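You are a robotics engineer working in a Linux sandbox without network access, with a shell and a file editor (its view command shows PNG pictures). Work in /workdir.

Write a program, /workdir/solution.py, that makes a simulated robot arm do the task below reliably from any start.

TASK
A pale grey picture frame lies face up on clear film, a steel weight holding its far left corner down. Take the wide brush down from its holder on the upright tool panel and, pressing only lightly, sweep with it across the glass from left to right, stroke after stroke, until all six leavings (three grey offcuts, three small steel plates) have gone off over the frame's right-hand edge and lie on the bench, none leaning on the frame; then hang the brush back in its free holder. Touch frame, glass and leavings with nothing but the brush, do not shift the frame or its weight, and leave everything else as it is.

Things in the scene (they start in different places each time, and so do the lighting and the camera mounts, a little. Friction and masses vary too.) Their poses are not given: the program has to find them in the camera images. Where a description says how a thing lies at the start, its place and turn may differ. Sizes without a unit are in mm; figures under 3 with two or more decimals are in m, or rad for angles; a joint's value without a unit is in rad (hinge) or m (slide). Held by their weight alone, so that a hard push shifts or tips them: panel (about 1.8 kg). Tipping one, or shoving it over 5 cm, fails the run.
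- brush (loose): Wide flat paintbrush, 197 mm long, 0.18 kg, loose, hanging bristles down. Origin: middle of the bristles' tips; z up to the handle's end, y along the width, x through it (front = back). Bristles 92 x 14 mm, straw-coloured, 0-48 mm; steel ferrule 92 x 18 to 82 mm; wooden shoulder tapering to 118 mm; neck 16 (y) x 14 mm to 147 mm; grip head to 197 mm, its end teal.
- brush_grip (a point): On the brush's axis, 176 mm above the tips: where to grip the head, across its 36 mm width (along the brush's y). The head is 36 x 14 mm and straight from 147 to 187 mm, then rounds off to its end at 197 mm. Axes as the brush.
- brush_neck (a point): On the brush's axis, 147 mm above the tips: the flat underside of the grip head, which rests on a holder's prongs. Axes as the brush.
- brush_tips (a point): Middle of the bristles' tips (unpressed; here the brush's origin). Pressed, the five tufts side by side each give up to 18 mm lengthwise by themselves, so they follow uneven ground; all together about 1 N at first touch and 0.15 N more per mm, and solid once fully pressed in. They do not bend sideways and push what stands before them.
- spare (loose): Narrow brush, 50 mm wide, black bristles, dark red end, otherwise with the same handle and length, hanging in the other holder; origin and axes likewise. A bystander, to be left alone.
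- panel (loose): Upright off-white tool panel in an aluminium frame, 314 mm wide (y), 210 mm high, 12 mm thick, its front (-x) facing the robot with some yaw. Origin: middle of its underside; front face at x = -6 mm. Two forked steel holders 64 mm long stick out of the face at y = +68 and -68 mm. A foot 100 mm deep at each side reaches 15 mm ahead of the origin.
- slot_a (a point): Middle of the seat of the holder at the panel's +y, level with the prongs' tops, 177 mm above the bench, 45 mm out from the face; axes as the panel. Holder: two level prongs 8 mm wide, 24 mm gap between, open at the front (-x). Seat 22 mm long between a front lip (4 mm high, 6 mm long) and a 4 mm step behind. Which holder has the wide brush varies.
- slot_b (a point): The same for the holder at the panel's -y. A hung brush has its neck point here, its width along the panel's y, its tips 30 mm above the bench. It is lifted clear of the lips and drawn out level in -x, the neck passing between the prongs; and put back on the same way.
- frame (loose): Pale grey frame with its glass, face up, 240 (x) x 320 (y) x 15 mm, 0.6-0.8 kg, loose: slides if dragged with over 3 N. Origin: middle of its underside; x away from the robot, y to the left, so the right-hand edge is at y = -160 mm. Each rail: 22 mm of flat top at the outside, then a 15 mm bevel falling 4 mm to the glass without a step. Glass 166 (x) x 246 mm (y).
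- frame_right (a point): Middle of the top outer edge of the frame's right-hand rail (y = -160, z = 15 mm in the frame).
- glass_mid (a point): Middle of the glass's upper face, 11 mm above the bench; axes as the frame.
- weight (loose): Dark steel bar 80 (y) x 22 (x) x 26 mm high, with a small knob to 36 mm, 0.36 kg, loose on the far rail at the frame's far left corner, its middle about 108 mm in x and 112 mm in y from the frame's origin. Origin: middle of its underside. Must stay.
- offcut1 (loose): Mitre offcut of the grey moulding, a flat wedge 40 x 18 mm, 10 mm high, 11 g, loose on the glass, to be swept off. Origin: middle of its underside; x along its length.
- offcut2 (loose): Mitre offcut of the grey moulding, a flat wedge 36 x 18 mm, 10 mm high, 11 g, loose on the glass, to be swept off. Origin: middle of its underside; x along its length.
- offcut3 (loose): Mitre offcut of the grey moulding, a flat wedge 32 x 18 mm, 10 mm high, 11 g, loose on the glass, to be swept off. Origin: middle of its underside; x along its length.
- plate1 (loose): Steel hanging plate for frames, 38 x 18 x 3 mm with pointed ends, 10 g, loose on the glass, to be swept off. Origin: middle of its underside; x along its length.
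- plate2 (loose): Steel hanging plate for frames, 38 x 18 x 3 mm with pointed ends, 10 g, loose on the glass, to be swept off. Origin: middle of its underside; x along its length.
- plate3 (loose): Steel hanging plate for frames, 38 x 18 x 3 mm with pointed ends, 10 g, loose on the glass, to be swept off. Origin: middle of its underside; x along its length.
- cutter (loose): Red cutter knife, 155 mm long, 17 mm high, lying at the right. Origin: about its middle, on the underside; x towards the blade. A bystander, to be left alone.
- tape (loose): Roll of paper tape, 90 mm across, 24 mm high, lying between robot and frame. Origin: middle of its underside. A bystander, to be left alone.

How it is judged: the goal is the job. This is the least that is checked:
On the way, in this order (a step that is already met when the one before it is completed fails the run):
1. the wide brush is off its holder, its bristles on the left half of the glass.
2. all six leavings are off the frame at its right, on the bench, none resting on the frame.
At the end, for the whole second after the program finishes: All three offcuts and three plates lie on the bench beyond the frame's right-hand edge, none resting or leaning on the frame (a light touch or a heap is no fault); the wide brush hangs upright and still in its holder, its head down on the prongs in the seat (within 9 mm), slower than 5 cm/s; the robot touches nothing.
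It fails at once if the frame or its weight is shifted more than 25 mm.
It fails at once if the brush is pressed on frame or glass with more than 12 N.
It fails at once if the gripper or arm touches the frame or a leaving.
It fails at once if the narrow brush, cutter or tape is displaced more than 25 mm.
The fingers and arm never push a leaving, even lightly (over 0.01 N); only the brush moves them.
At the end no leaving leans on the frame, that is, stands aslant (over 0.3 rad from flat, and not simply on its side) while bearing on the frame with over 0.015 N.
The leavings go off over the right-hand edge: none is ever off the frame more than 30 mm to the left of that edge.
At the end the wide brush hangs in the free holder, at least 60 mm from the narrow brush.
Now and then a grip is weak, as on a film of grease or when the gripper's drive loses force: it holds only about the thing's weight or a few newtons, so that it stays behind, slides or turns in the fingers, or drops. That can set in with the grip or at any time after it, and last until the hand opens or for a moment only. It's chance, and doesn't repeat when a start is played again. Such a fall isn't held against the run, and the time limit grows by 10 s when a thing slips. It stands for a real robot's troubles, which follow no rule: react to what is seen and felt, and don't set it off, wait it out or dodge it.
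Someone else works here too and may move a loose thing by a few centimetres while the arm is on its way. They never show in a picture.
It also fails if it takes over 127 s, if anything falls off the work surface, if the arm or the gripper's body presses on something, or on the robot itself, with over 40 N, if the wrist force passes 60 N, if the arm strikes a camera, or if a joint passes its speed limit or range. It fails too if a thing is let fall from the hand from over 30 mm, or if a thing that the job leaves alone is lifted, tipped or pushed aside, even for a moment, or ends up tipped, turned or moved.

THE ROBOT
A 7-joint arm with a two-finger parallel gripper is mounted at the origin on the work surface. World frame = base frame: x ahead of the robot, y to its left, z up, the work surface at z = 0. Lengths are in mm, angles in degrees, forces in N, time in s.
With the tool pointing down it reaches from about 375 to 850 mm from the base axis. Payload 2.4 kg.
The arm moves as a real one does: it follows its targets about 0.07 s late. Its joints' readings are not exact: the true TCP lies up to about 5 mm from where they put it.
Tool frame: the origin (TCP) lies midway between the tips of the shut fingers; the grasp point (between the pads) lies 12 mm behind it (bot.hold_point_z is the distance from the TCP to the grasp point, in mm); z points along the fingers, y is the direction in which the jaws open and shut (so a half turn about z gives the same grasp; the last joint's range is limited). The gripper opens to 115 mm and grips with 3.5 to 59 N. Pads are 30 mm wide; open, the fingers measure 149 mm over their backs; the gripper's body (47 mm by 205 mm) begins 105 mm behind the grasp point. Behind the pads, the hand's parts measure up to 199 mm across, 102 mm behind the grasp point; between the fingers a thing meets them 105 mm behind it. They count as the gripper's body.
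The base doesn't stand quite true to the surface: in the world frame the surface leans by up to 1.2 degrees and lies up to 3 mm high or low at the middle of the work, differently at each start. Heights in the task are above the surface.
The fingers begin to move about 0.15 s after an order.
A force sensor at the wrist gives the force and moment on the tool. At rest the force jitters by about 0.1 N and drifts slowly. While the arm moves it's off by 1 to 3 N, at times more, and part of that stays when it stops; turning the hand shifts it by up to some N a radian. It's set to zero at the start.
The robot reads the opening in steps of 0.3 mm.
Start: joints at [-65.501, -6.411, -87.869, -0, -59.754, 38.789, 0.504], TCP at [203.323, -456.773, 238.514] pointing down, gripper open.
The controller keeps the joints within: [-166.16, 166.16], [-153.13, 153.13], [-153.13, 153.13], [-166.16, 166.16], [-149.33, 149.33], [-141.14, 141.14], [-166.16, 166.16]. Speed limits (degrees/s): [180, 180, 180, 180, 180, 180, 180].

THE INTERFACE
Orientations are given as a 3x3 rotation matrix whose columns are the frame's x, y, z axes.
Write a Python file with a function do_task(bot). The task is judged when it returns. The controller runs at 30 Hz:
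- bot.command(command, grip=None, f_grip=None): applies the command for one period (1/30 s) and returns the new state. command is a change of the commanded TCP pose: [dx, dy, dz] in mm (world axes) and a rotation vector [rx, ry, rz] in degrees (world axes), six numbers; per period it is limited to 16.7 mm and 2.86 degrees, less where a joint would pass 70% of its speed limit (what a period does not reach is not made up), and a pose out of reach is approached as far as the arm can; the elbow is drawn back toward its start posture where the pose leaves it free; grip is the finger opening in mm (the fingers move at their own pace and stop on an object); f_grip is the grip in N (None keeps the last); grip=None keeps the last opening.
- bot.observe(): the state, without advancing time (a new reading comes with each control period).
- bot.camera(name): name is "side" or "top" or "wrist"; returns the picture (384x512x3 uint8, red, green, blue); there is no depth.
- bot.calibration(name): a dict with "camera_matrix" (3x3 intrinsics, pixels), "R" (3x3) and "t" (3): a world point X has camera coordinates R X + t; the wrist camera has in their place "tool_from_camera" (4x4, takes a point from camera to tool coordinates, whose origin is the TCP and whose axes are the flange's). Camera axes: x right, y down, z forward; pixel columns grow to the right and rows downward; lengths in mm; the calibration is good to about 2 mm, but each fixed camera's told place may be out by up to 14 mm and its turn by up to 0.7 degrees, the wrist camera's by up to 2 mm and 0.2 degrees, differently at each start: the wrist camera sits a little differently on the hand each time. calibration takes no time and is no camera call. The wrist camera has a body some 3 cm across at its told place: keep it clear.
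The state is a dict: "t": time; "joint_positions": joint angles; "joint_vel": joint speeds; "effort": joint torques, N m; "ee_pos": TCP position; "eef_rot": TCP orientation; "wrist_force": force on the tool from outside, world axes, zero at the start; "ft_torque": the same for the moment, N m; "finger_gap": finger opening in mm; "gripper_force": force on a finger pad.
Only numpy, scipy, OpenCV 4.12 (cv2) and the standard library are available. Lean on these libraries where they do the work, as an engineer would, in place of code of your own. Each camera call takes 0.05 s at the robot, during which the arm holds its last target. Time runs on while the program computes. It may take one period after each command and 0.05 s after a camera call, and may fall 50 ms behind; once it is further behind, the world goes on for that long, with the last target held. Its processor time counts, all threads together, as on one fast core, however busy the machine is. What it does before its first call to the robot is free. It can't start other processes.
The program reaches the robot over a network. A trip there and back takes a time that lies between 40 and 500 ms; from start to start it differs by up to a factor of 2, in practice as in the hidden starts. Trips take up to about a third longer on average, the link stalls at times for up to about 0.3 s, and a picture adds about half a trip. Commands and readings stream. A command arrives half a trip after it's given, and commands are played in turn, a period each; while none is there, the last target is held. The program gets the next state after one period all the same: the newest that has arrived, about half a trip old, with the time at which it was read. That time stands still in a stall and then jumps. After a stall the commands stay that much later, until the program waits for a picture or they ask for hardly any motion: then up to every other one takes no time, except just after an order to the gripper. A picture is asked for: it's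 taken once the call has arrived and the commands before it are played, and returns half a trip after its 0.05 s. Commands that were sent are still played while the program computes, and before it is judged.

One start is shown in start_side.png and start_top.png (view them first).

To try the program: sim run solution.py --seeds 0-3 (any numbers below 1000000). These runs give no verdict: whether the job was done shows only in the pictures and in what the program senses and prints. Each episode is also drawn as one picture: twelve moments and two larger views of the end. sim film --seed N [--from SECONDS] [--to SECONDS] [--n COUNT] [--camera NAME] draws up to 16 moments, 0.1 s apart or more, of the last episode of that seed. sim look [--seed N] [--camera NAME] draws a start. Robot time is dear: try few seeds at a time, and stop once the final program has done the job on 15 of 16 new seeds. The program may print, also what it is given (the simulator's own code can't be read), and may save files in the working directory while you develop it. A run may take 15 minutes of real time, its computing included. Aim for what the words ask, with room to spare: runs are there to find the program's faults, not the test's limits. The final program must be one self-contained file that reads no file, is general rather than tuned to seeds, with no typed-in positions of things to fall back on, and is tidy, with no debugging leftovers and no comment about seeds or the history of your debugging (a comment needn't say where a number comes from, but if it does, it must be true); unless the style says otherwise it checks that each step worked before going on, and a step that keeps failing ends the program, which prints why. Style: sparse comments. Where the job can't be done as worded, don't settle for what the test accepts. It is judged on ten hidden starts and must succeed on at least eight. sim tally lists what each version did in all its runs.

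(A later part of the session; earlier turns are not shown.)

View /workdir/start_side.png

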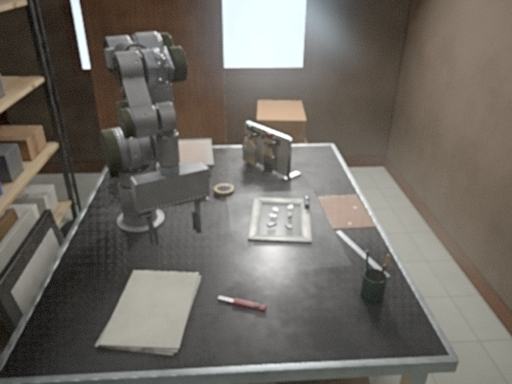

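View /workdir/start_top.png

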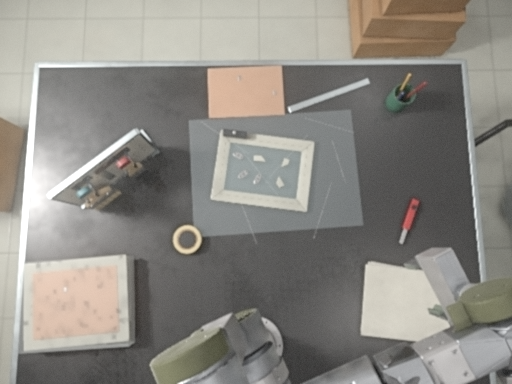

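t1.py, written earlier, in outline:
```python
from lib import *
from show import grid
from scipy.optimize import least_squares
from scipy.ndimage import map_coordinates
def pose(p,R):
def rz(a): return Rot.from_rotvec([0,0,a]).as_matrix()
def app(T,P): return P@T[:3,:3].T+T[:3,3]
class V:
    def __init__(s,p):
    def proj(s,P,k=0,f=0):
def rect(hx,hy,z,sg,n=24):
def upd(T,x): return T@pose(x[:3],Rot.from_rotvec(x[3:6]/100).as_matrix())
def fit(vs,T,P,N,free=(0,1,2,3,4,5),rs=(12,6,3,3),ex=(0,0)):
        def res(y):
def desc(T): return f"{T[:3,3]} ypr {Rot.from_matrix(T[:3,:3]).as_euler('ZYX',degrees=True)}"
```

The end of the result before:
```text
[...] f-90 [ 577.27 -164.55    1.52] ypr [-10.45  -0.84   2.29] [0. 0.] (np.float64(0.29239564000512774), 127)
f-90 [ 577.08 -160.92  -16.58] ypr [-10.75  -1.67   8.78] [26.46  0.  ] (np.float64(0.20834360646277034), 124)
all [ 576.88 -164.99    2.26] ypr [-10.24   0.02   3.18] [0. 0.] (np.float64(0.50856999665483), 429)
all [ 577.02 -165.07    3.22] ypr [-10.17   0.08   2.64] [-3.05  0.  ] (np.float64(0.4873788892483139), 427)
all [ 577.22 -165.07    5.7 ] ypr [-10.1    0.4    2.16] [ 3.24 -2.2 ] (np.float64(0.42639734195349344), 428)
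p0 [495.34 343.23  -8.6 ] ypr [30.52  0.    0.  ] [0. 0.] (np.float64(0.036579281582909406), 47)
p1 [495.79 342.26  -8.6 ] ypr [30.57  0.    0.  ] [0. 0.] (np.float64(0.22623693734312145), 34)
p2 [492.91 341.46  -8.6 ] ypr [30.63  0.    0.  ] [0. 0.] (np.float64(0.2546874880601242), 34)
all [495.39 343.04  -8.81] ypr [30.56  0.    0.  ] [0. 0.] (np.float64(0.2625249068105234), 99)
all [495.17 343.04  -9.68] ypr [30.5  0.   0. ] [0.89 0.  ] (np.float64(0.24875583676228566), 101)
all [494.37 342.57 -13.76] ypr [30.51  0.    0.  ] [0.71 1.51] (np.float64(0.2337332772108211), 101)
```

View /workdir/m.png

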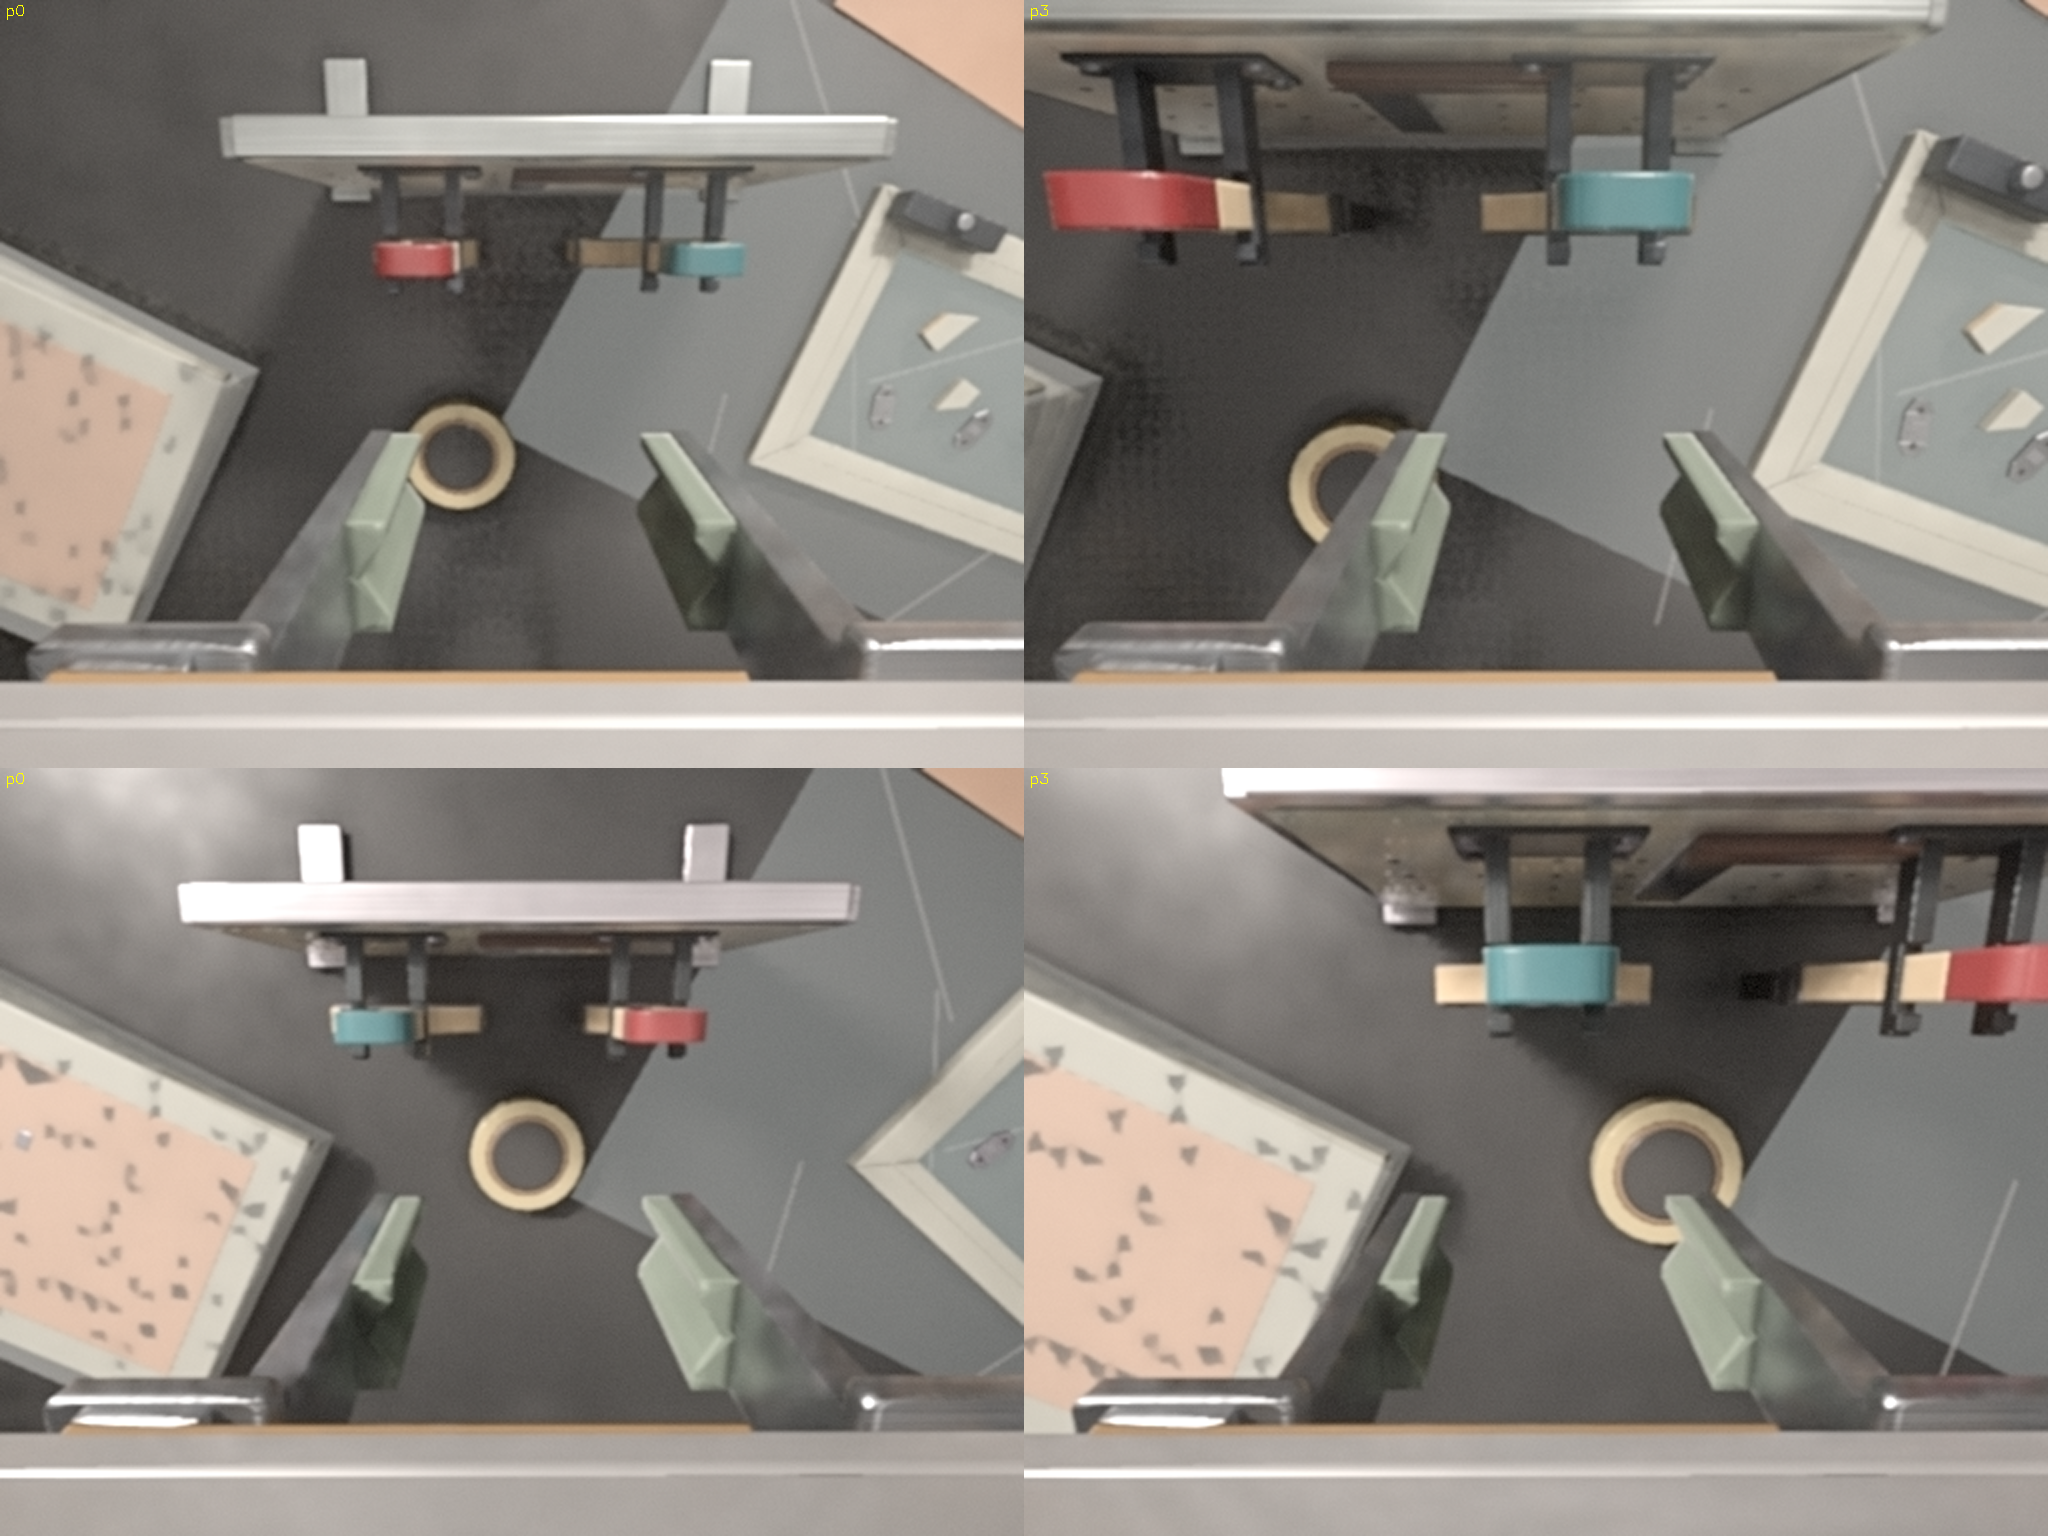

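```bash
cd /workdir; cat > t2.py <<'E'
from t1 import *
ims=[]
for f in('d/e1_514.pk','d/e1_414.pk'):
    vs={p[0]:V(p) for p in pickle.load(open(f,'rb'))[0]};T=coarse_frame(vs['f0'])
    P1,N1=rect(120,160,15,1);P2,N2=rect(83,123,11,-1);P=np.r_[P1,P2];N=np.r_[N1,N2]
    for t in('f0','f+90'):
        r=fit([vs[t]],T,P,N,(0,1,2,5));v,ok,q,n=r[4][0];print(desc(r[0]),app(np.linalg.inv(r[0]),v.T[:3,3]))
        e=((q-v.proj(app(r[0],P[ok])))*n).sum(1);idx=np.arange(len(P))[ok];gid=idx%4+4*(idx>=96)
        print(t,[ (g,np.round(np.median(e[gid==g]),2).item(),np.round(np.std(e[gid==g]),2).item()) for g in range(8) if (gid==g).any()])
        c=v.proj(r[0][:3,3]).astype(int);x0,y0=max(c[0]-135,0),max(c[1]-135,0)
        im=cv2.resize(v.im[y0:y0+270,x0:x0+270,::-1],None,fx=3.5,fy=3.5,interpolation=cv2.INTER_CUBIC)
        for u in v.proj(app(r[0],P)): cv2.circle(im,tuple(((u-[x0,y0]+.5)*3.5-.5).round().astype(int).tolist()),1,(0,0,255),-1)
        ims.append(im)
grid(ims,2)
E
python3 t2.py
```

View /workdir/m.png

```text
[ 573.   -136.16    0.88] ypr [9.86 0.   0.  ] [ 77.29  70.73 496.14]
f0 [(0, 0.69, 0.8), (1, 0.22, 0.22), (2, 0.26, 0.47), (3, 0.21, 0.16), (4, 0.53, 0.27), (5, 0.52, 0.13), (6, 1.96, 0.2), (7, 0.77, 0.07)]
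[ 576.41 -140.7    -2.01] ypr [9.66 0.   0.  ] [ 41.05 150.82 429.04]
f+90 [(0, -0.17, 0.51), (1, 0.86, 0.12), (2, 2.3, 0.9), (3, 0.66, 0.27), (4, 1.46, 0.06), (5, 0.19, 0.16), (6, 0.3, 0.11), (7, -0.0, 0.22)]
[ 574.9  -166.29    3.43] ypr [-10.02   0.     0.  ] [ 42.06 122.23 493.6 ]
f0 [(0, 0.24, 0.26), (1, 0.88, 0.2), (2, 0.0, 0.33), (3, 0.01, 0.19), (4, 0.5, 0.16), (5, 0.24, 0.13), (6, 0.75, 0.12), (7, 2.74, 0.0)]
[ 577.5  -166.62   -4.76] ypr [-9.97  0.    0.  ] [-16.88 181.61 431.92]
f+90 [(0, 1.8, 1.1), (1, -0.06, 0.2), (2, 1.74, 0.44), (4, -0.3, 0.18), (5, 1.7, 0.16), (6, -0.24, 0.14), (7, 0.25, 0.14)]
```

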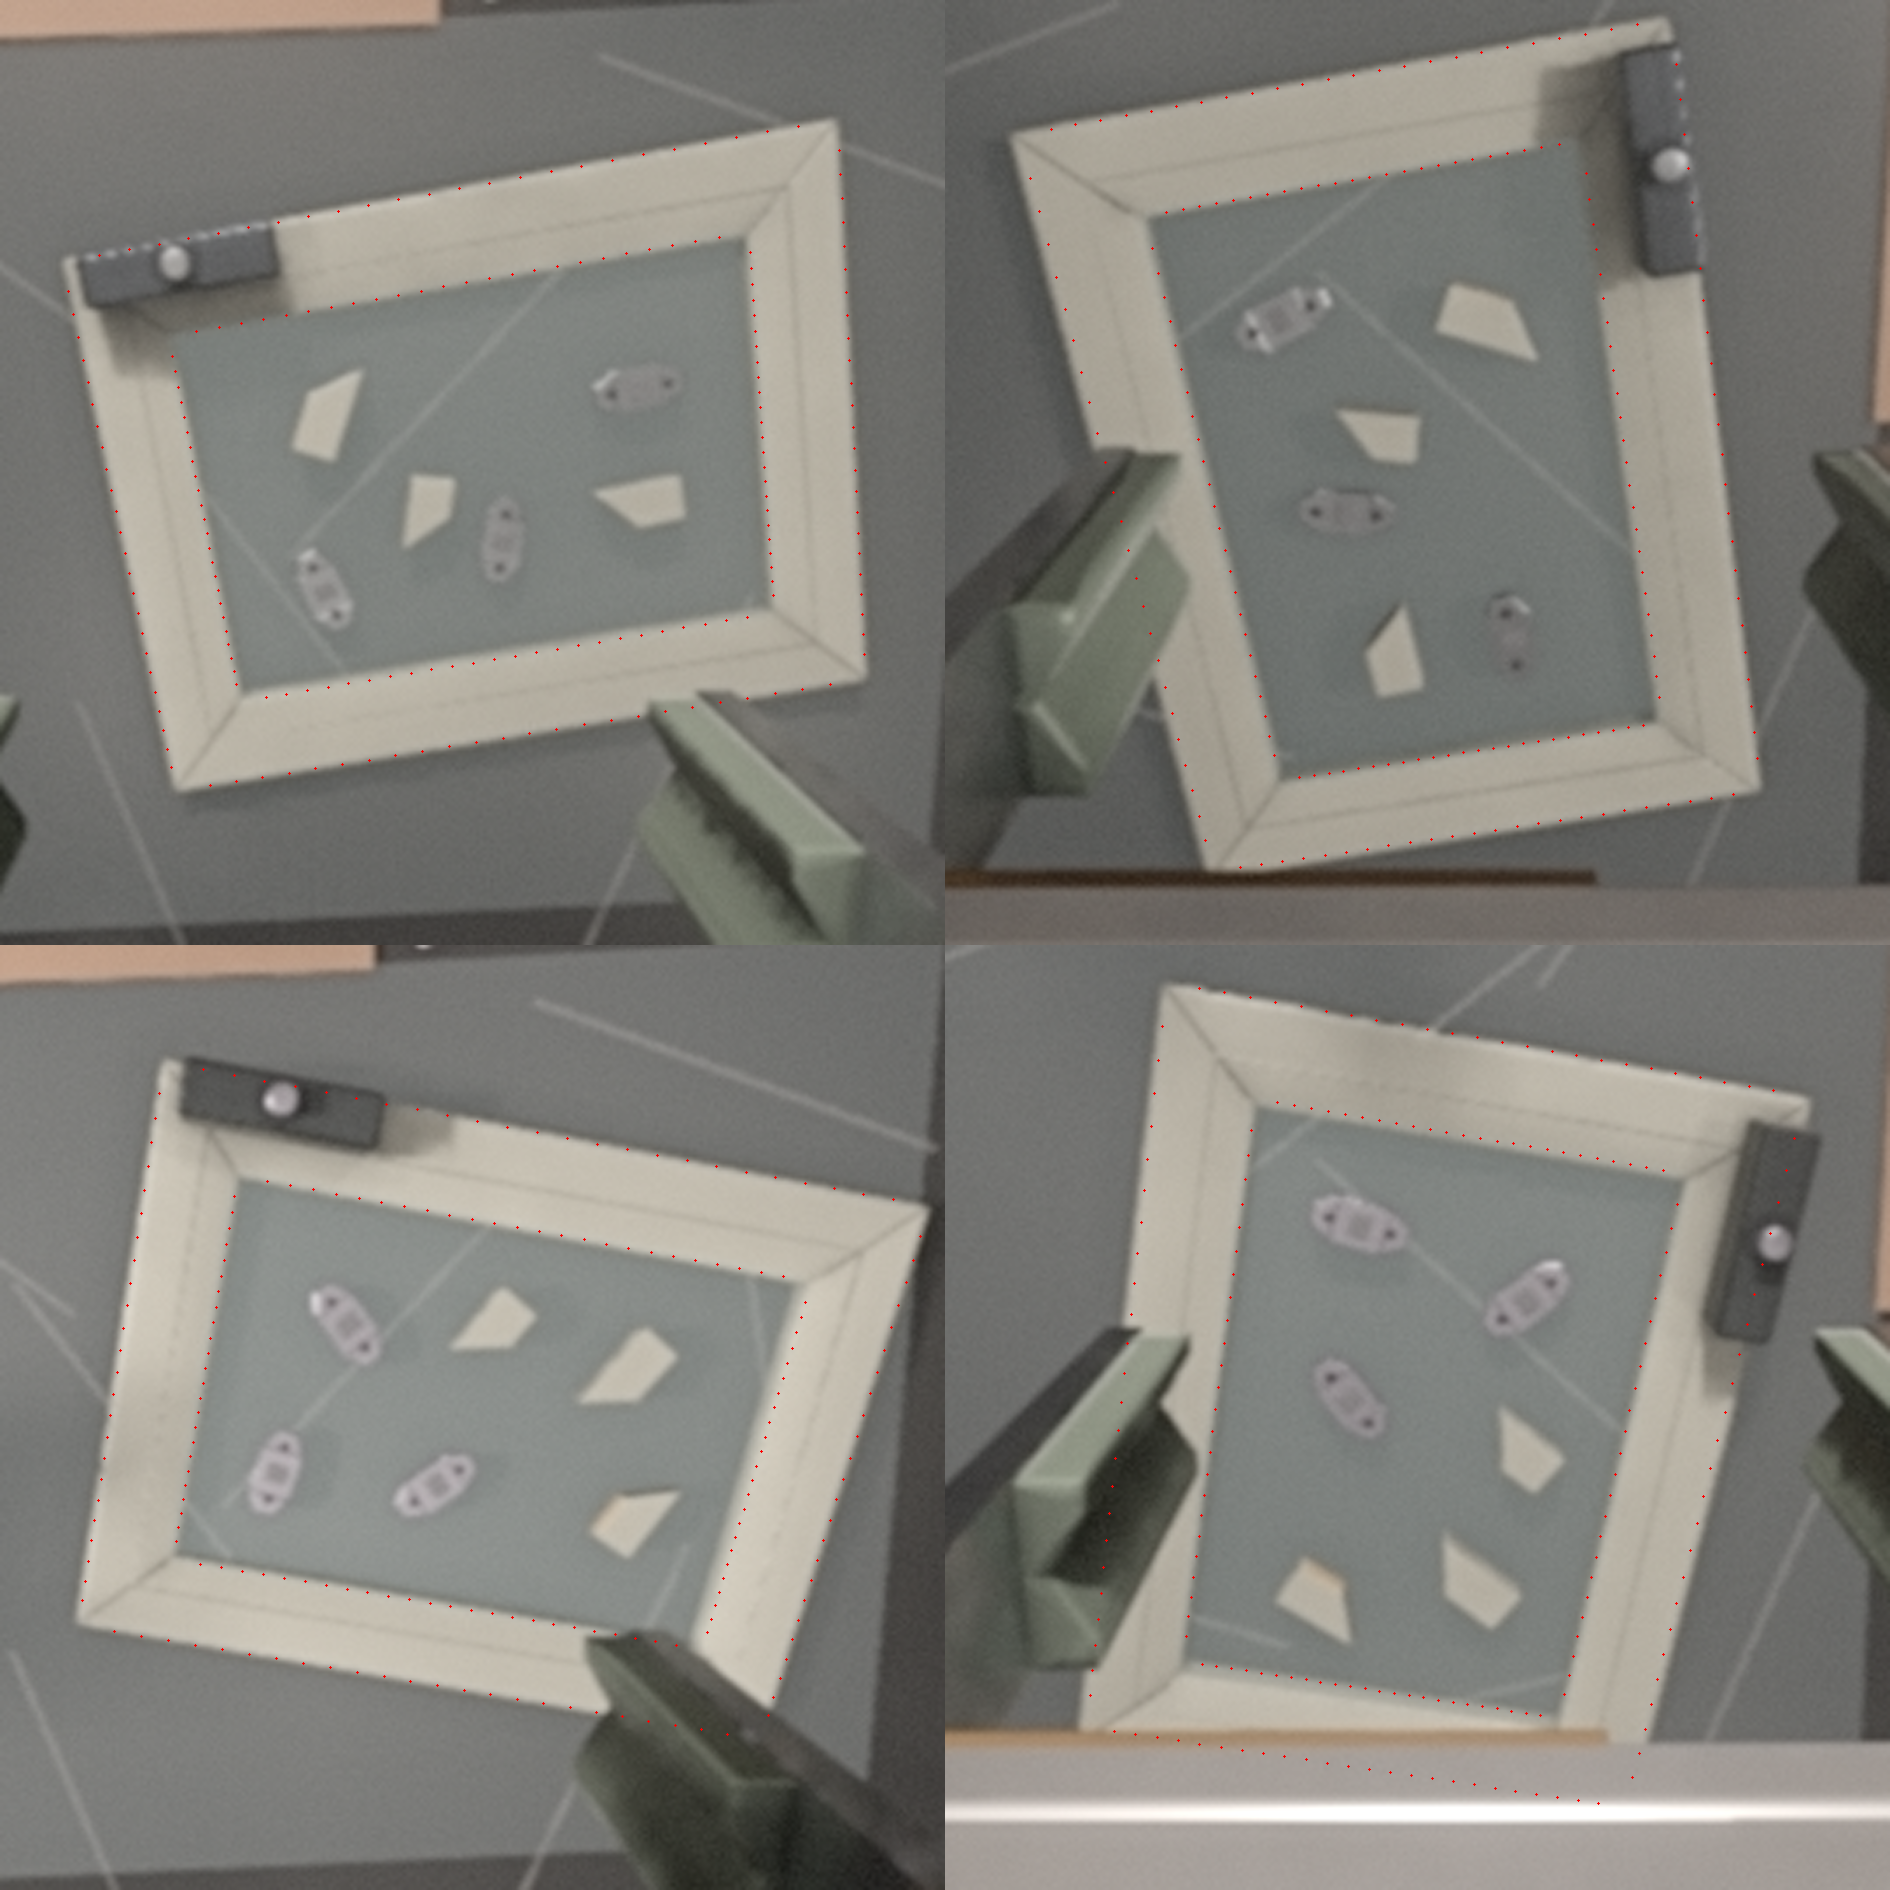

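```bash
cd /workdir; cat > base.py <<'E'
"""Take the wide brush from its holder, sweep the picture frame clean, hang the brush back.

Lengths are in mm and poses are 4x4 matrices.
"""
import cv2
import numpy as np
from scipy.ndimage import map_coordinates
from scipy.optimize import least_squares
from scipy.spatial.transform import Rotation

cv2.setNumThreads(1)

RATE = 30
UP = np.array([0.0, 0.0, 1.0])
FLIP = np.diag([-1.0, 1.0, -1.0, 1.0])  # tool axes for a grip from above
PANEL_TOP, SLOT_X, SLOT_Y, SLOT_Z = 210, -51, 68, 177
NECK, GRIP, LENGTH = 147, 174, 197
FRAME_X, FRAME_Y, RAIL_Z = 120, 160, 15
GLASS_X, GLASS_Y, GLASS_Z = 83, 123, 11


class Failure(Exception):
    pass


def pose(p=(0, 0, 0), rotvec=(0, 0, 0)):
    T = np.eye(4)
    T[:3, :3] = Rotation.from_rotvec(rotvec).as_matrix()
    T[:3, 3] = p
    return T


def rigid(p, R):
    T = pose(p)
    T[:3, :3] = R
    return T


def inv(T):
    return np.linalg.inv(T)


def apply(T, points):
    return np.asarray(points, float) @ T[:3, :3].T + T[:3, 3]


def turn(A, B):
    """Rotation vector, in world axes, from pose A to pose B."""
    return Rotation.from_matrix(B[:3, :3] @ A[:3, :3].T).as_rotvec()


def yaw_of(T):
    return np.arctan2(T[1, 0], T[0, 0])


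class View:
    """A picture with the pose of the camera that took it."""

    def __init__(self, image, calibration, tool):
        self.image, self.K, self.tool = image, calibration["camera_matrix"], tool
        if "tool_from_camera" in calibration:
            self.camera = tool @ calibration["tool_from_camera"]
        else:
            self.camera = inv(rigid(calibration["t"], calibration["R"]))
        self.from_world = inv(self.camera)
        self.rgb = cv2.GaussianBlur(image.astype(np.float32), (0, 0), 0.7)
        self.grey = cv2.transform(self.rgb, np.full((1, 3), 1 / 3))

    def project(self, points):
        q = apply(self.from_world, points) @ self.K.T
        return q[..., :2] / q[..., 2:]

    def on_plane(self, pixels, T, z):
        """Where the pixels' rays meet the plane at height z of T, in T's coordinates."""
        C = inv(T) @ self.camera
        rays = np.insert(np.asarray(pixels, float), 2, 1, axis=-1) @ inv(self.K).T @ C[:3, :3].T
        return C[:3, 3] + rays * (z - C[2, 3]) / rays[..., 2:]

    def rectify(self, source, T, xs, ys, z):
        grid = np.stack(np.meshgrid(xs, ys, [z], indexing="ij"), -1)[:, :, 0]
        uv = self.project(apply(T, grid)).astype(np.float32)
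        return cv2.remap(source, uv[..., 0], uv[..., 1], cv2.INTER_LINEAR, borderMode=cv2.BORDER_REPLICATE)

    def teal(self):
        r, g, b = cv2.split(self.rgb)
        return (np.minimum(g, b) - r > 0.16 * g + 2) & (b > 0.88 * g) & (g > 35)

    def red(self):
        r, g, b = cv2.split(self.rgb)
        return (r - np.maximum(g, b) > 0.3 * r) & (r > 50) & (b > 0.82 * g)


def blobs(mask, least):
    """Pixel coordinates of the mask's connected parts, largest first."""
    _, labels, stats, _ = cv2.connectedComponentsWithStats(mask.astype(np.uint8))
    order = 1 + np.argsort(-stats[1:, cv2.CC_STAT_AREA])
    return [cv2.findNonZero((labels == i).astype(np.uint8))[:, 0].astype(float)
            for i in order[:20] if stats[i, cv2.CC_STAT_AREA] >= least]


def outline(hx, hy, z, sign, nx, ny):
    """Points on a rectangle and their normals, which point to the darker side."""
    rows = [(s * hx, u * hy, z, s * sign, 0, 0) for s in (1, -1) for u in np.linspace(-0.9, 0.9, ny)]
    rows += [(u * hx, s * hy, z, 0, s * sign, 0) for s in (1, -1) for u in np.linspace(-0.7, 0.7, nx)]
    return np.array(rows, float)


def fit_edges(view, T, edges, swell, sigma, ranges):
    """Refine pose T on the picture's edges.

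    Each column of swell marks edges whose offset along their normal is fitted as well.
    sigma is the prior on shift, turn (0.01 rad) and offsets. Also returns which edges matched.
    """
    points, normals = edges[:, :3], edges[:, 3:]
    along = np.cross(normals, UP)

    def model(x, extra=0):
        moved = points + normals * (swell @ x[6:])[:, None] + extra
        return view.project(apply(T @ pose(x[:3], x[3:6] / 100), moved))

    x = np.zeros(len(sigma))
    for reach in ranges:
        uv = model(x)
        across = (model(x, along) - uv)[:, ::-1] * [-1, 1]
        across *= np.sign(np.sum((model(x, normals) - uv) * across, 1))[:, None]
        across /= np.linalg.norm(across, axis=1, keepdims=True)
        steps = np.arange(-reach - 1, reach + 1.01, 0.25)
        probe = uv[:, None] + steps[:, None] * across[:, None]
        profile = map_coordinates(view.grey, [probe[..., 1], probe[..., 0]], order=1, mode="nearest")
        fall = profile[:, :-8] - profile[:, 8:]
        peak = np.maximum(fall - 0.7 * fall.max(1, keepdims=True), 0)
        peak *= abs(np.arange(fall.shape[1]) - fall.argmax(1)[:, None]) <= 6
        found = uv + across * (peak @ steps[4:-4] / (peak.sum(1) + 1e-9))[:, None]
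        seen = (fall.max(1) > 8) & np.all((uv > 2) & (uv < [509, 325]), axis=1)

        def misfit(x):
            return np.sum((model(x) - found) * across, 1) * seen

        scale = max(0.4, reach / 6)
        for _ in range(4):
            error = misfit(x)
            weight = 1 / np.sqrt(1 + (error / scale) ** 2) / scale
            J = np.stack([(misfit(x + 0.01 * e) - error) / 0.01 for e in np.eye(len(x))], 1)
            x -= np.linalg.lstsq(np.vstack([J * weight[:, None], np.diag(1 / sigma)]),
                                 np.r_[error * weight, x / sigma], rcond=None)[0]
    return T @ pose(x[:3], x[3:6] / 100), seen & (abs(misfit(x)) < 1), x[6:]


def search_frame(view, xs, ys):
    """Rough frame pose: the best match of a pale ring on a darker ground."""
    flat = view.rectify(view.grey, pose(), xs, ys, RAIL_Z)
    X, Y = np.meshgrid(*[np.arange(-44, 45) * (xs[1] - xs[0])] * 2, indexing="ij")
    best = -np.inf, None
    for yaw in np.radians(np.arange(-27, 28, 3)):
        c, s = np.cos(yaw), np.sin(yaw)
        d = np.maximum(abs(c * X + s * Y) - FRAME_X, abs(c * Y - s * X) - FRAME_Y)
        ring = (d < 0) & (d > -37)
        ground = (d > -55) & (d < 18) & ~ring
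        score = cv2.filter2D(flat, -1, (ring / ring.sum() - ground / ground.sum()).astype(np.float32))
        i, j = np.unravel_index(score.argmax(), score.shape)
        if score[i, j] > best[0]:
            best = score[i, j], pose([xs[i], ys[j], 0], yaw * UP)
    return best[1]


def fit_frame(view, rough):
    outer = outline(FRAME_X, FRAME_Y, RAIL_Z, 1, 20, 28)
    edges = np.vstack([outer, outline(GLASS_X, GLASS_Y, GLASS_Z, -1, 20, 28)])
    is_outer = np.arange(len(edges)) < len(outer)
    sigma = np.array([30, 30, 8, 1.5, 1.5, 10, 0.05, 1.5])
    T, matched, sw = fit_edges(view, rough, edges, np.c_[is_outer, ~is_outer], sigma, (10, 5, 3, 2))
    return T, matched.mean(), sw


def search_panel(view):
    """Rough panel pose from the two brush ends, and the side (+1 or -1) the wide brush hangs on."""
    ends = [[view.on_plane(b.mean(0), pose(), SLOT_Z + 45) for b in blobs(mask, 12)]
            for mask in (view.teal(), view.red())]
    pairs = [(abs(np.linalg.norm(t - r) - 2 * SLOT_Y), t, r) for t in ends[0] for r in ends[1]]
    error, teal, red = min(pairs, key=lambda p: p[0], default=(np.inf, None, None))
    if error > 25:
        return None
    middle = (teal + red) / 2 * [1, 1, 0]
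    side = np.sign(np.cross(middle, teal - red)[2])
    d = side * (teal - red)
    return pose(middle, np.arctan2(-d[0], d[1]) * UP) @ pose([-SLOT_X, 0, 0]), side


def fit_panel(view, rough):
    edges = outline(8.5, 157, PANEL_TOP, 1, 8, 30)
    long_side = edges[:, 3] != 0
    sigma = np.array([30, 30, 15, 1e-3, 1e-3, 10, 1.5])
    T, matched, sw = fit_edges(view, rough, edges, long_side[:, None], sigma, (14, 7, 3, 2))
    return T, matched.mean(), sw


class Arm:
    def __init__(self, bot):
        self.bot = bot
        self.state = bot.observe()
        self.target = self.measured()

    def measured(self):
        return rigid(self.state["ee_pos"], self.state["eef_rot"])

    def step(self, T, **gripper):
        delta = np.r_[T[:3, 3] - self.target[:3, 3], np.degrees(turn(self.target, T))]
        self.state = self.bot.command(delta, **gripper)
        self.target = T

    def wait(self, seconds, **gripper):
        for _ in range(round(seconds * RATE)):
            self.step(self.target, **gripper)

    def move(self, T, speed=250, spin=70, least=0.4):
        start = self.target
        shift, rot = T[:3, 3] - start[:3, 3], turn(start, T)
        seconds = max(least, 1.57 * np.linalg.norm(shift) / speed, 1.57 * np.degrees(np.linalg.norm(rot)) / spin)
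        for u in ease(seconds):
            self.step(rigid(start[:3, 3] + u * shift, pose(rotvec=u * rot)[:3, :3] @ start[:3, :3]))

    def look(self, camera="wrist"):
        self.wait(0.4)
        image = self.bot.camera(camera)
        self.state = self.bot.observe()
        tool = self.measured()
        if np.linalg.norm(tool[:3, 3] - self.target[:3, 3]) > 2:
            self.target = tool
        return View(image, self.bot.calibration(camera), tool)


def ease(seconds):
    return 0.5 - 0.5 * np.cos(np.linspace(0, np.pi, int(seconds * RATE) + 2)[1:])
E
cat > rec.py <<'E'


import pickle as _pk, time as _tm
np.set_printoptions(precision=2,suppress=True,linewidth=200)
class _Rec:
    def __init__(s,b): s.b=b;s.pics=[];s.log=[];s.hold_point_z=b.hold_point_z
    def observe(s): return s.b.observe()
    def calibration(s,n): return s.b.calibration(n)
    def command(s,c,**k):
        r=s.b.command(c,**k); s.log.append((np.array(c),r)); return r
    def camera(s,n):
        im=s.b.camera(n); st=s.b.observe(); s.pics.append((f"{len(s.pics)}:{st['t']:.1f}",n,im,s.b.calibration(n),st)); return im
_do=do_task
def do_task(bot):
    r=_Rec(bot); key=int(abs(bot.calibration('top')['t'][0])*1000)%100000
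    try: _do(r)
    finally:
        _pk.dump((r.pics,r.log),open(f'd/r{key}.pk','wb')); print('saved',key)
E
cat > v1.py <<'E'
def desc(T): return f"{T[:3,3]} ypr {Rotation.from_matrix(T[:3,:3]).as_euler('ZYX',degrees=True)}"
def touch(arm,travel=35):
    arm.wait(.3); S=[]
    for i in range(int(travel/12*30)):
        arm.step(pose([0,0,-12/30])@arm.target); S.append((arm.state['ee_pos'][2],arm.state['wrist_force'][2]))
        if i>20:
            base=np.median([f for z,f in S[8:-5]])
            if min(f for z,f in S[-4:])-base>.6: print('touch',np.array(S[-12:]).T); return S[-4][0]
    raise Failure('no touch')
def do_task(bot):
    arm=Arm(bot); top=arm.look('top')
    panel,side=search_panel(top); frame=search_frame(top,np.arange(300,900,5.),np.arange(-400,350,5.))
    print(desc(panel),side,desc(frame))
    arm.move(frame@pose([-90,-20,320])@FLIP,400); v=arm.look()
    frame,m,sw=fit_frame(v,search_frame(v,frame[0,3]+np.arange(-250,250,5.),frame[1,3]+np.arange(-300,300,5.))); print('frame',desc(frame),m,sw)
    arm.wait(.04,grip=70)
    arm.move(panel@pose([-110,0,310])@FLIP,400); v=arm.look()
    panel,m,sw=fit_panel(v,search_panel(v)[0]); print('panel',desc(panel),m,sw)
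    for b in (v.teal(),v.red()): print(v.on_plane(blobs(b,30)[0].mean(0),panel,224))
    arm.move(panel@pose([SLOT_X-30,side*SLOT_Y,255])@FLIP); v=arm.look()
    p=v.on_plane(blobs(v.teal(),30)[0].mean(0),panel,224); print(p)
    hung=panel@pose([p[0],p[1],30]); G=pose([0,0,GRIP-11.5])@FLIP
    arm.move(hung@pose([0,0,55])@G); arm.move(hung@G,100); arm.look()
    arm.wait(1.2,grip=20,f_grip=50); arm.look(); print(arm.state)
    arm.move(hung@pose([0,0,9])@G,40); arm.look(); print(arm.state)
    arm.move(hung@pose([-85,0,9])@G,100); arm.move(hung@pose([-85,0,50])@G);arm.look()
    Q=pose(rotvec=UP*np.pi/2)
    arm.move(panel@pose([-140,-220,80])@G)
    arm.move(frame@pose([0,-146,45])@Q@G);arm.look()
    arm.move(frame@pose([0,-146,30])@Q@G)
    zr=touch(arm)-(frame@pose([0,-146,15])@Q@G)[2,3]; print('zr',zr)
    arm.move(frame@pose([0,-146,45])@Q@G)
    for x in (-40,40,0):
        arm.move(frame@pose([x,142,45])@Q@G);arm.look()
        arm.move(frame@pose([x,142,27+zr])@Q@G)
        zl=touch(arm)-(frame@pose([x,142,15])@Q@G)[2,3]; print('zl',zl)
        z=lambda y:np.interp(y,[-146,142],[zr,zl])+np.interp(y,[-131,-116,116,131],[15,11,11,15])-4.5
        arm.move(frame@pose([x,142,z(142)])@Q@G)
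        for u in ease(5):
            y=142-u*313; arm.step(frame@pose([x,y,z(y)])@Q@G)
        arm.move(frame@pose([x,-172,zr-1])@Q@G);arm.move(frame@pose([x,-190,zr-1])@Q@G,50)
        arm.move(frame@pose([x,-185,45])@Q@G);arm.look()
    arm.move(frame@pose([-110,-50,160])@G); v=arm.look(); f,m,sw=fit_frame(v,frame);print('frame',desc(f),m,sw)
    arm.move(panel@pose([-150,-220,140])@G)
    arm.move(panel@pose([-130,0,140])@G);v=arm.look();f,m,sw=fit_panel(v,panel); print('panel',desc(f),m,sw)
    arm.move(hung@pose([-60,0,9])@G);arm.look()
    arm.move(hung@pose([0,0,9])@G,60);arm.look()
    arm.move(hung@G,30);arm.wait(.3);arm.wait(.8,grip=70);arm.move(hung@pose([0,0,70])@G);arm.look()
E
cat base.py v1.py rec.py > dev.py; sim run dev.py --seeds 1,2
```

```text
seed 1: stopped at 24.27 s: the program stopped with an error, or used up its computing time (24.27 s)
  peaks (forces smoothed over 0.04 s; joint_speed as a share of its limit): {'wrist_N': 6.76, 'joint_speed': 0.43}
  printed:
    Traceback (most recent call last):
      File "/workdir/dev.py", line 297, in do_task
        try: _do(r)
             ~~~^^^
      File "/workdir/dev.py", line 264, in do_task
        zr=touch(arm)-(frame@pose([0,-146,15])@Q@G)[2,3]; print('zr',zr)
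           ~~~~~^^^^^
      File "/workdir/dev.py", line 242, in touch
        raise Failure('no touch')
    program.Failure: no touch
    [524.14 283.47   0.  ] ypr [30.17  0.    0.  ] -1.0 [ 565. -120.    0.] ypr [9. 0. 0.]
    frame [ 574.84 -137.34    1.83] ypr [9.66 0.96 0.32] 0.9375 [-0.    1.41]
    panel [536.55 273.38  -9.76] ypr [30.18  0.   -0.  ] 0.9736842105263158 [0.34]
    [-57.94 -73.99 224.  ]
    [-58.21  66.2  224.  ]
    [-58.13 -69.83 224.  ]
    {'t': 12.3417, 'joint_positions': array([ 19.85,   2.66, -85.71,   0.02, -54.63,  36.96, -10.32]), 'joint_vel': array([-0.  ,  0.  , -0.  ,  0.03,  0.04, -0.05,  0.02]), 'effort': array([  6.63, -27.45,  43.23,   0.49,   0.78,  -1.44,   0.3 ]), 'ee_pos': array([521.55, 183.77, 182.61]), 'eef_rot': array([[-0.86, -0.5 ,  0.  ],
           [-0.5 ,  0.86,  0.  ],
           [-0.  ,  0.  , -1.  ]]), 'wrist_force': array([0.98, 8.54, 0.35]), 'ft_torque': array([ 0.06, -0.01, -0.14]), 'gripper_force': 49.9995231628418, 'finger_gap': 35.733000000000004}
    {'t': 13.8, 'joint_positions': array([ 19.85,   2.5 , -84.88,   0.02, -54.94,  37.69, -10.32]), 'joint_vel': array([-0.01, -0.11,  0.04, -0.02, -0.07,  0.08,  0.02]), 'effort': array([  5.8 , -58.44,  48.97,  -0.16,   1.04,   1.27,   0.27]), 'ee_pos': array([521.4 , 183.78, 191.66]), 'eef_rot': array([[-0.86, -0.5 , -0.  ],
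           [-0.5 ,  0.86,  0.  ],
           [-0.  ,  0.  , -1.  ]]), 'wrist_force': array([ 0.9 ,  8.9 , -1.75]), 'ft_torque': array([ 0.07, -0.01, -0.15]), 'gripper_force': 50.0008412450552, 'finger_gap': 35.733000000000004}
    saved 12348
seed 2: ran (77.46 s, 0.07 s of it while the program computed)
  peaks (forces smoothed over 0.04 s; joint_speed as a share of its limit): {'wrist_N': 6.41, 'joint_speed': 0.44}
  printed:
    [648.81 268.21   0.  ] ypr [38.04  0.    0.  ] -1.0 [550. -55.   0.] ypr [-9.  0.  0.]
    frame [537.03 -54.33   2.14] ypr [-10.13  -0.12   0.77] 0.9322916666666666 [0.01 1.19]
    panel [632.94 270.29  -4.29] ypr [36.78  0.    0.  ] 0.7894736842105263 [0.19]
    [-57.59 -71.56 224.  ]
    [-57.9   65.25 224.  ]
    [-57.28 -71.31 224.  ]
    {'t': 11.5, 'joint_positions': array([ 16.23,  18.7 , -68.37,  -0.01, -48.31,  44.66, -20.54]), 'joint_vel': array([ 0.  ,  0.01,  0.05,  0.03, -0.02,  0.05,  0.03]), 'effort': array([ -0.37, -45.14,  49.77,  -1.21,   1.02,  -1.18,   0.25]), 'ee_pos': array([629.62, 178.56, 187.95]), 'eef_rot': array([[-0.8, -0.6, -0. ],
           [-0.6,  0.8, -0. ],
           [ 0. ,  0. , -1. ]]), 'wrist_force': array([-1.31,  3.04, -1.42]), 'ft_torque': array([ 0.04, -0.04,  0.  ]), 'gripper_force': 49.99994829297066, 'finger_gap': 35.733000000000004}
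    {'t': 12.85, 'joint_positions': array([ 16.23,  18.56, -67.52,  -0.01, -48.54,  45.37, -20.54]), 'joint_vel': array([-0.03, -0.11, -0.01, -0.  ,  0.01,  0.03, -0.  ]), 'effort': array([ -3.42, -76.61,  47.48,   0.24,   1.25,   1.41,   0.25]), 'ee_pos': array([629.92, 178.66, 197.27]), 'eef_rot': array([[-0.8, -0.6,  0. ],
           [-0.6,  0.8, -0. ],
           [-0. , -0. , -1. ]]), 'wrist_force': array([-1.37,  3.24, -2.01]), 'ft_torque': array([ 0.03, -0.02, -0.  ]), 'gripper_force': 49.99933149665594, 'finger_gap': 35.733000000000004}
    touch [[170.18 169.47 169.08 168.68 168.28 167.88 167.47 167.08 166.74 166.42 166.1  165.94]
     [ -1.81  -1.97  -1.96  -1.92  -1.74  -1.9   -1.84  -1.71  -1.23  -0.91  -0.86  -0.82]]
    zr -10.938945435782642
    touch [[173.93 173.41 173.17 172.81 172.35 171.93 171.32 170.92 170.55 170.4  170.09 169.74]
     [ -2.22  -2.05  -2.03  -2.    -1.98  -2.14  -2.08  -1.58  -1.12  -0.87  -0.97  -0.72]]
    zl -10.894227696188864
    touch [[174.35 174.05 173.75 173.35 172.91 172.34 171.88 171.46 171.09 170.78 170.51 170.17]
     [ -2.13  -1.87  -1.8   -2.03  -2.01  -2.05  -2.11  -2.1   -1.44  -1.    -0.76  -0.99]]
    zl -10.518960125870763
    touch [[174.66 174.66 174.1  173.58 173.08 171.9  171.48 171.07 170.73 170.45 170.29 169.92]
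     [ -2.03  -2.03  -2.4   -2.    -2.27  -2.21  -2.03  -1.64  -0.96  -0.95  -0.9   -0.78]]
    zl -10.79606449705966
    frame [537.33 -54.75   2.4 ] ypr [-10.15  -0.22   0.51] 0.8489583333333334 [0.01 1.22]
    panel [634.4  269.81  -3.36] ypr [36.89 -0.   -0.  ] 0.9078947368421053 [0.04]
    saved 52039
seed 1 drawn, picture: /workdir/pics/film_5_1.png
seed 2 drawn, picture: /workdir/pics/film_5_2.png
2 run
```

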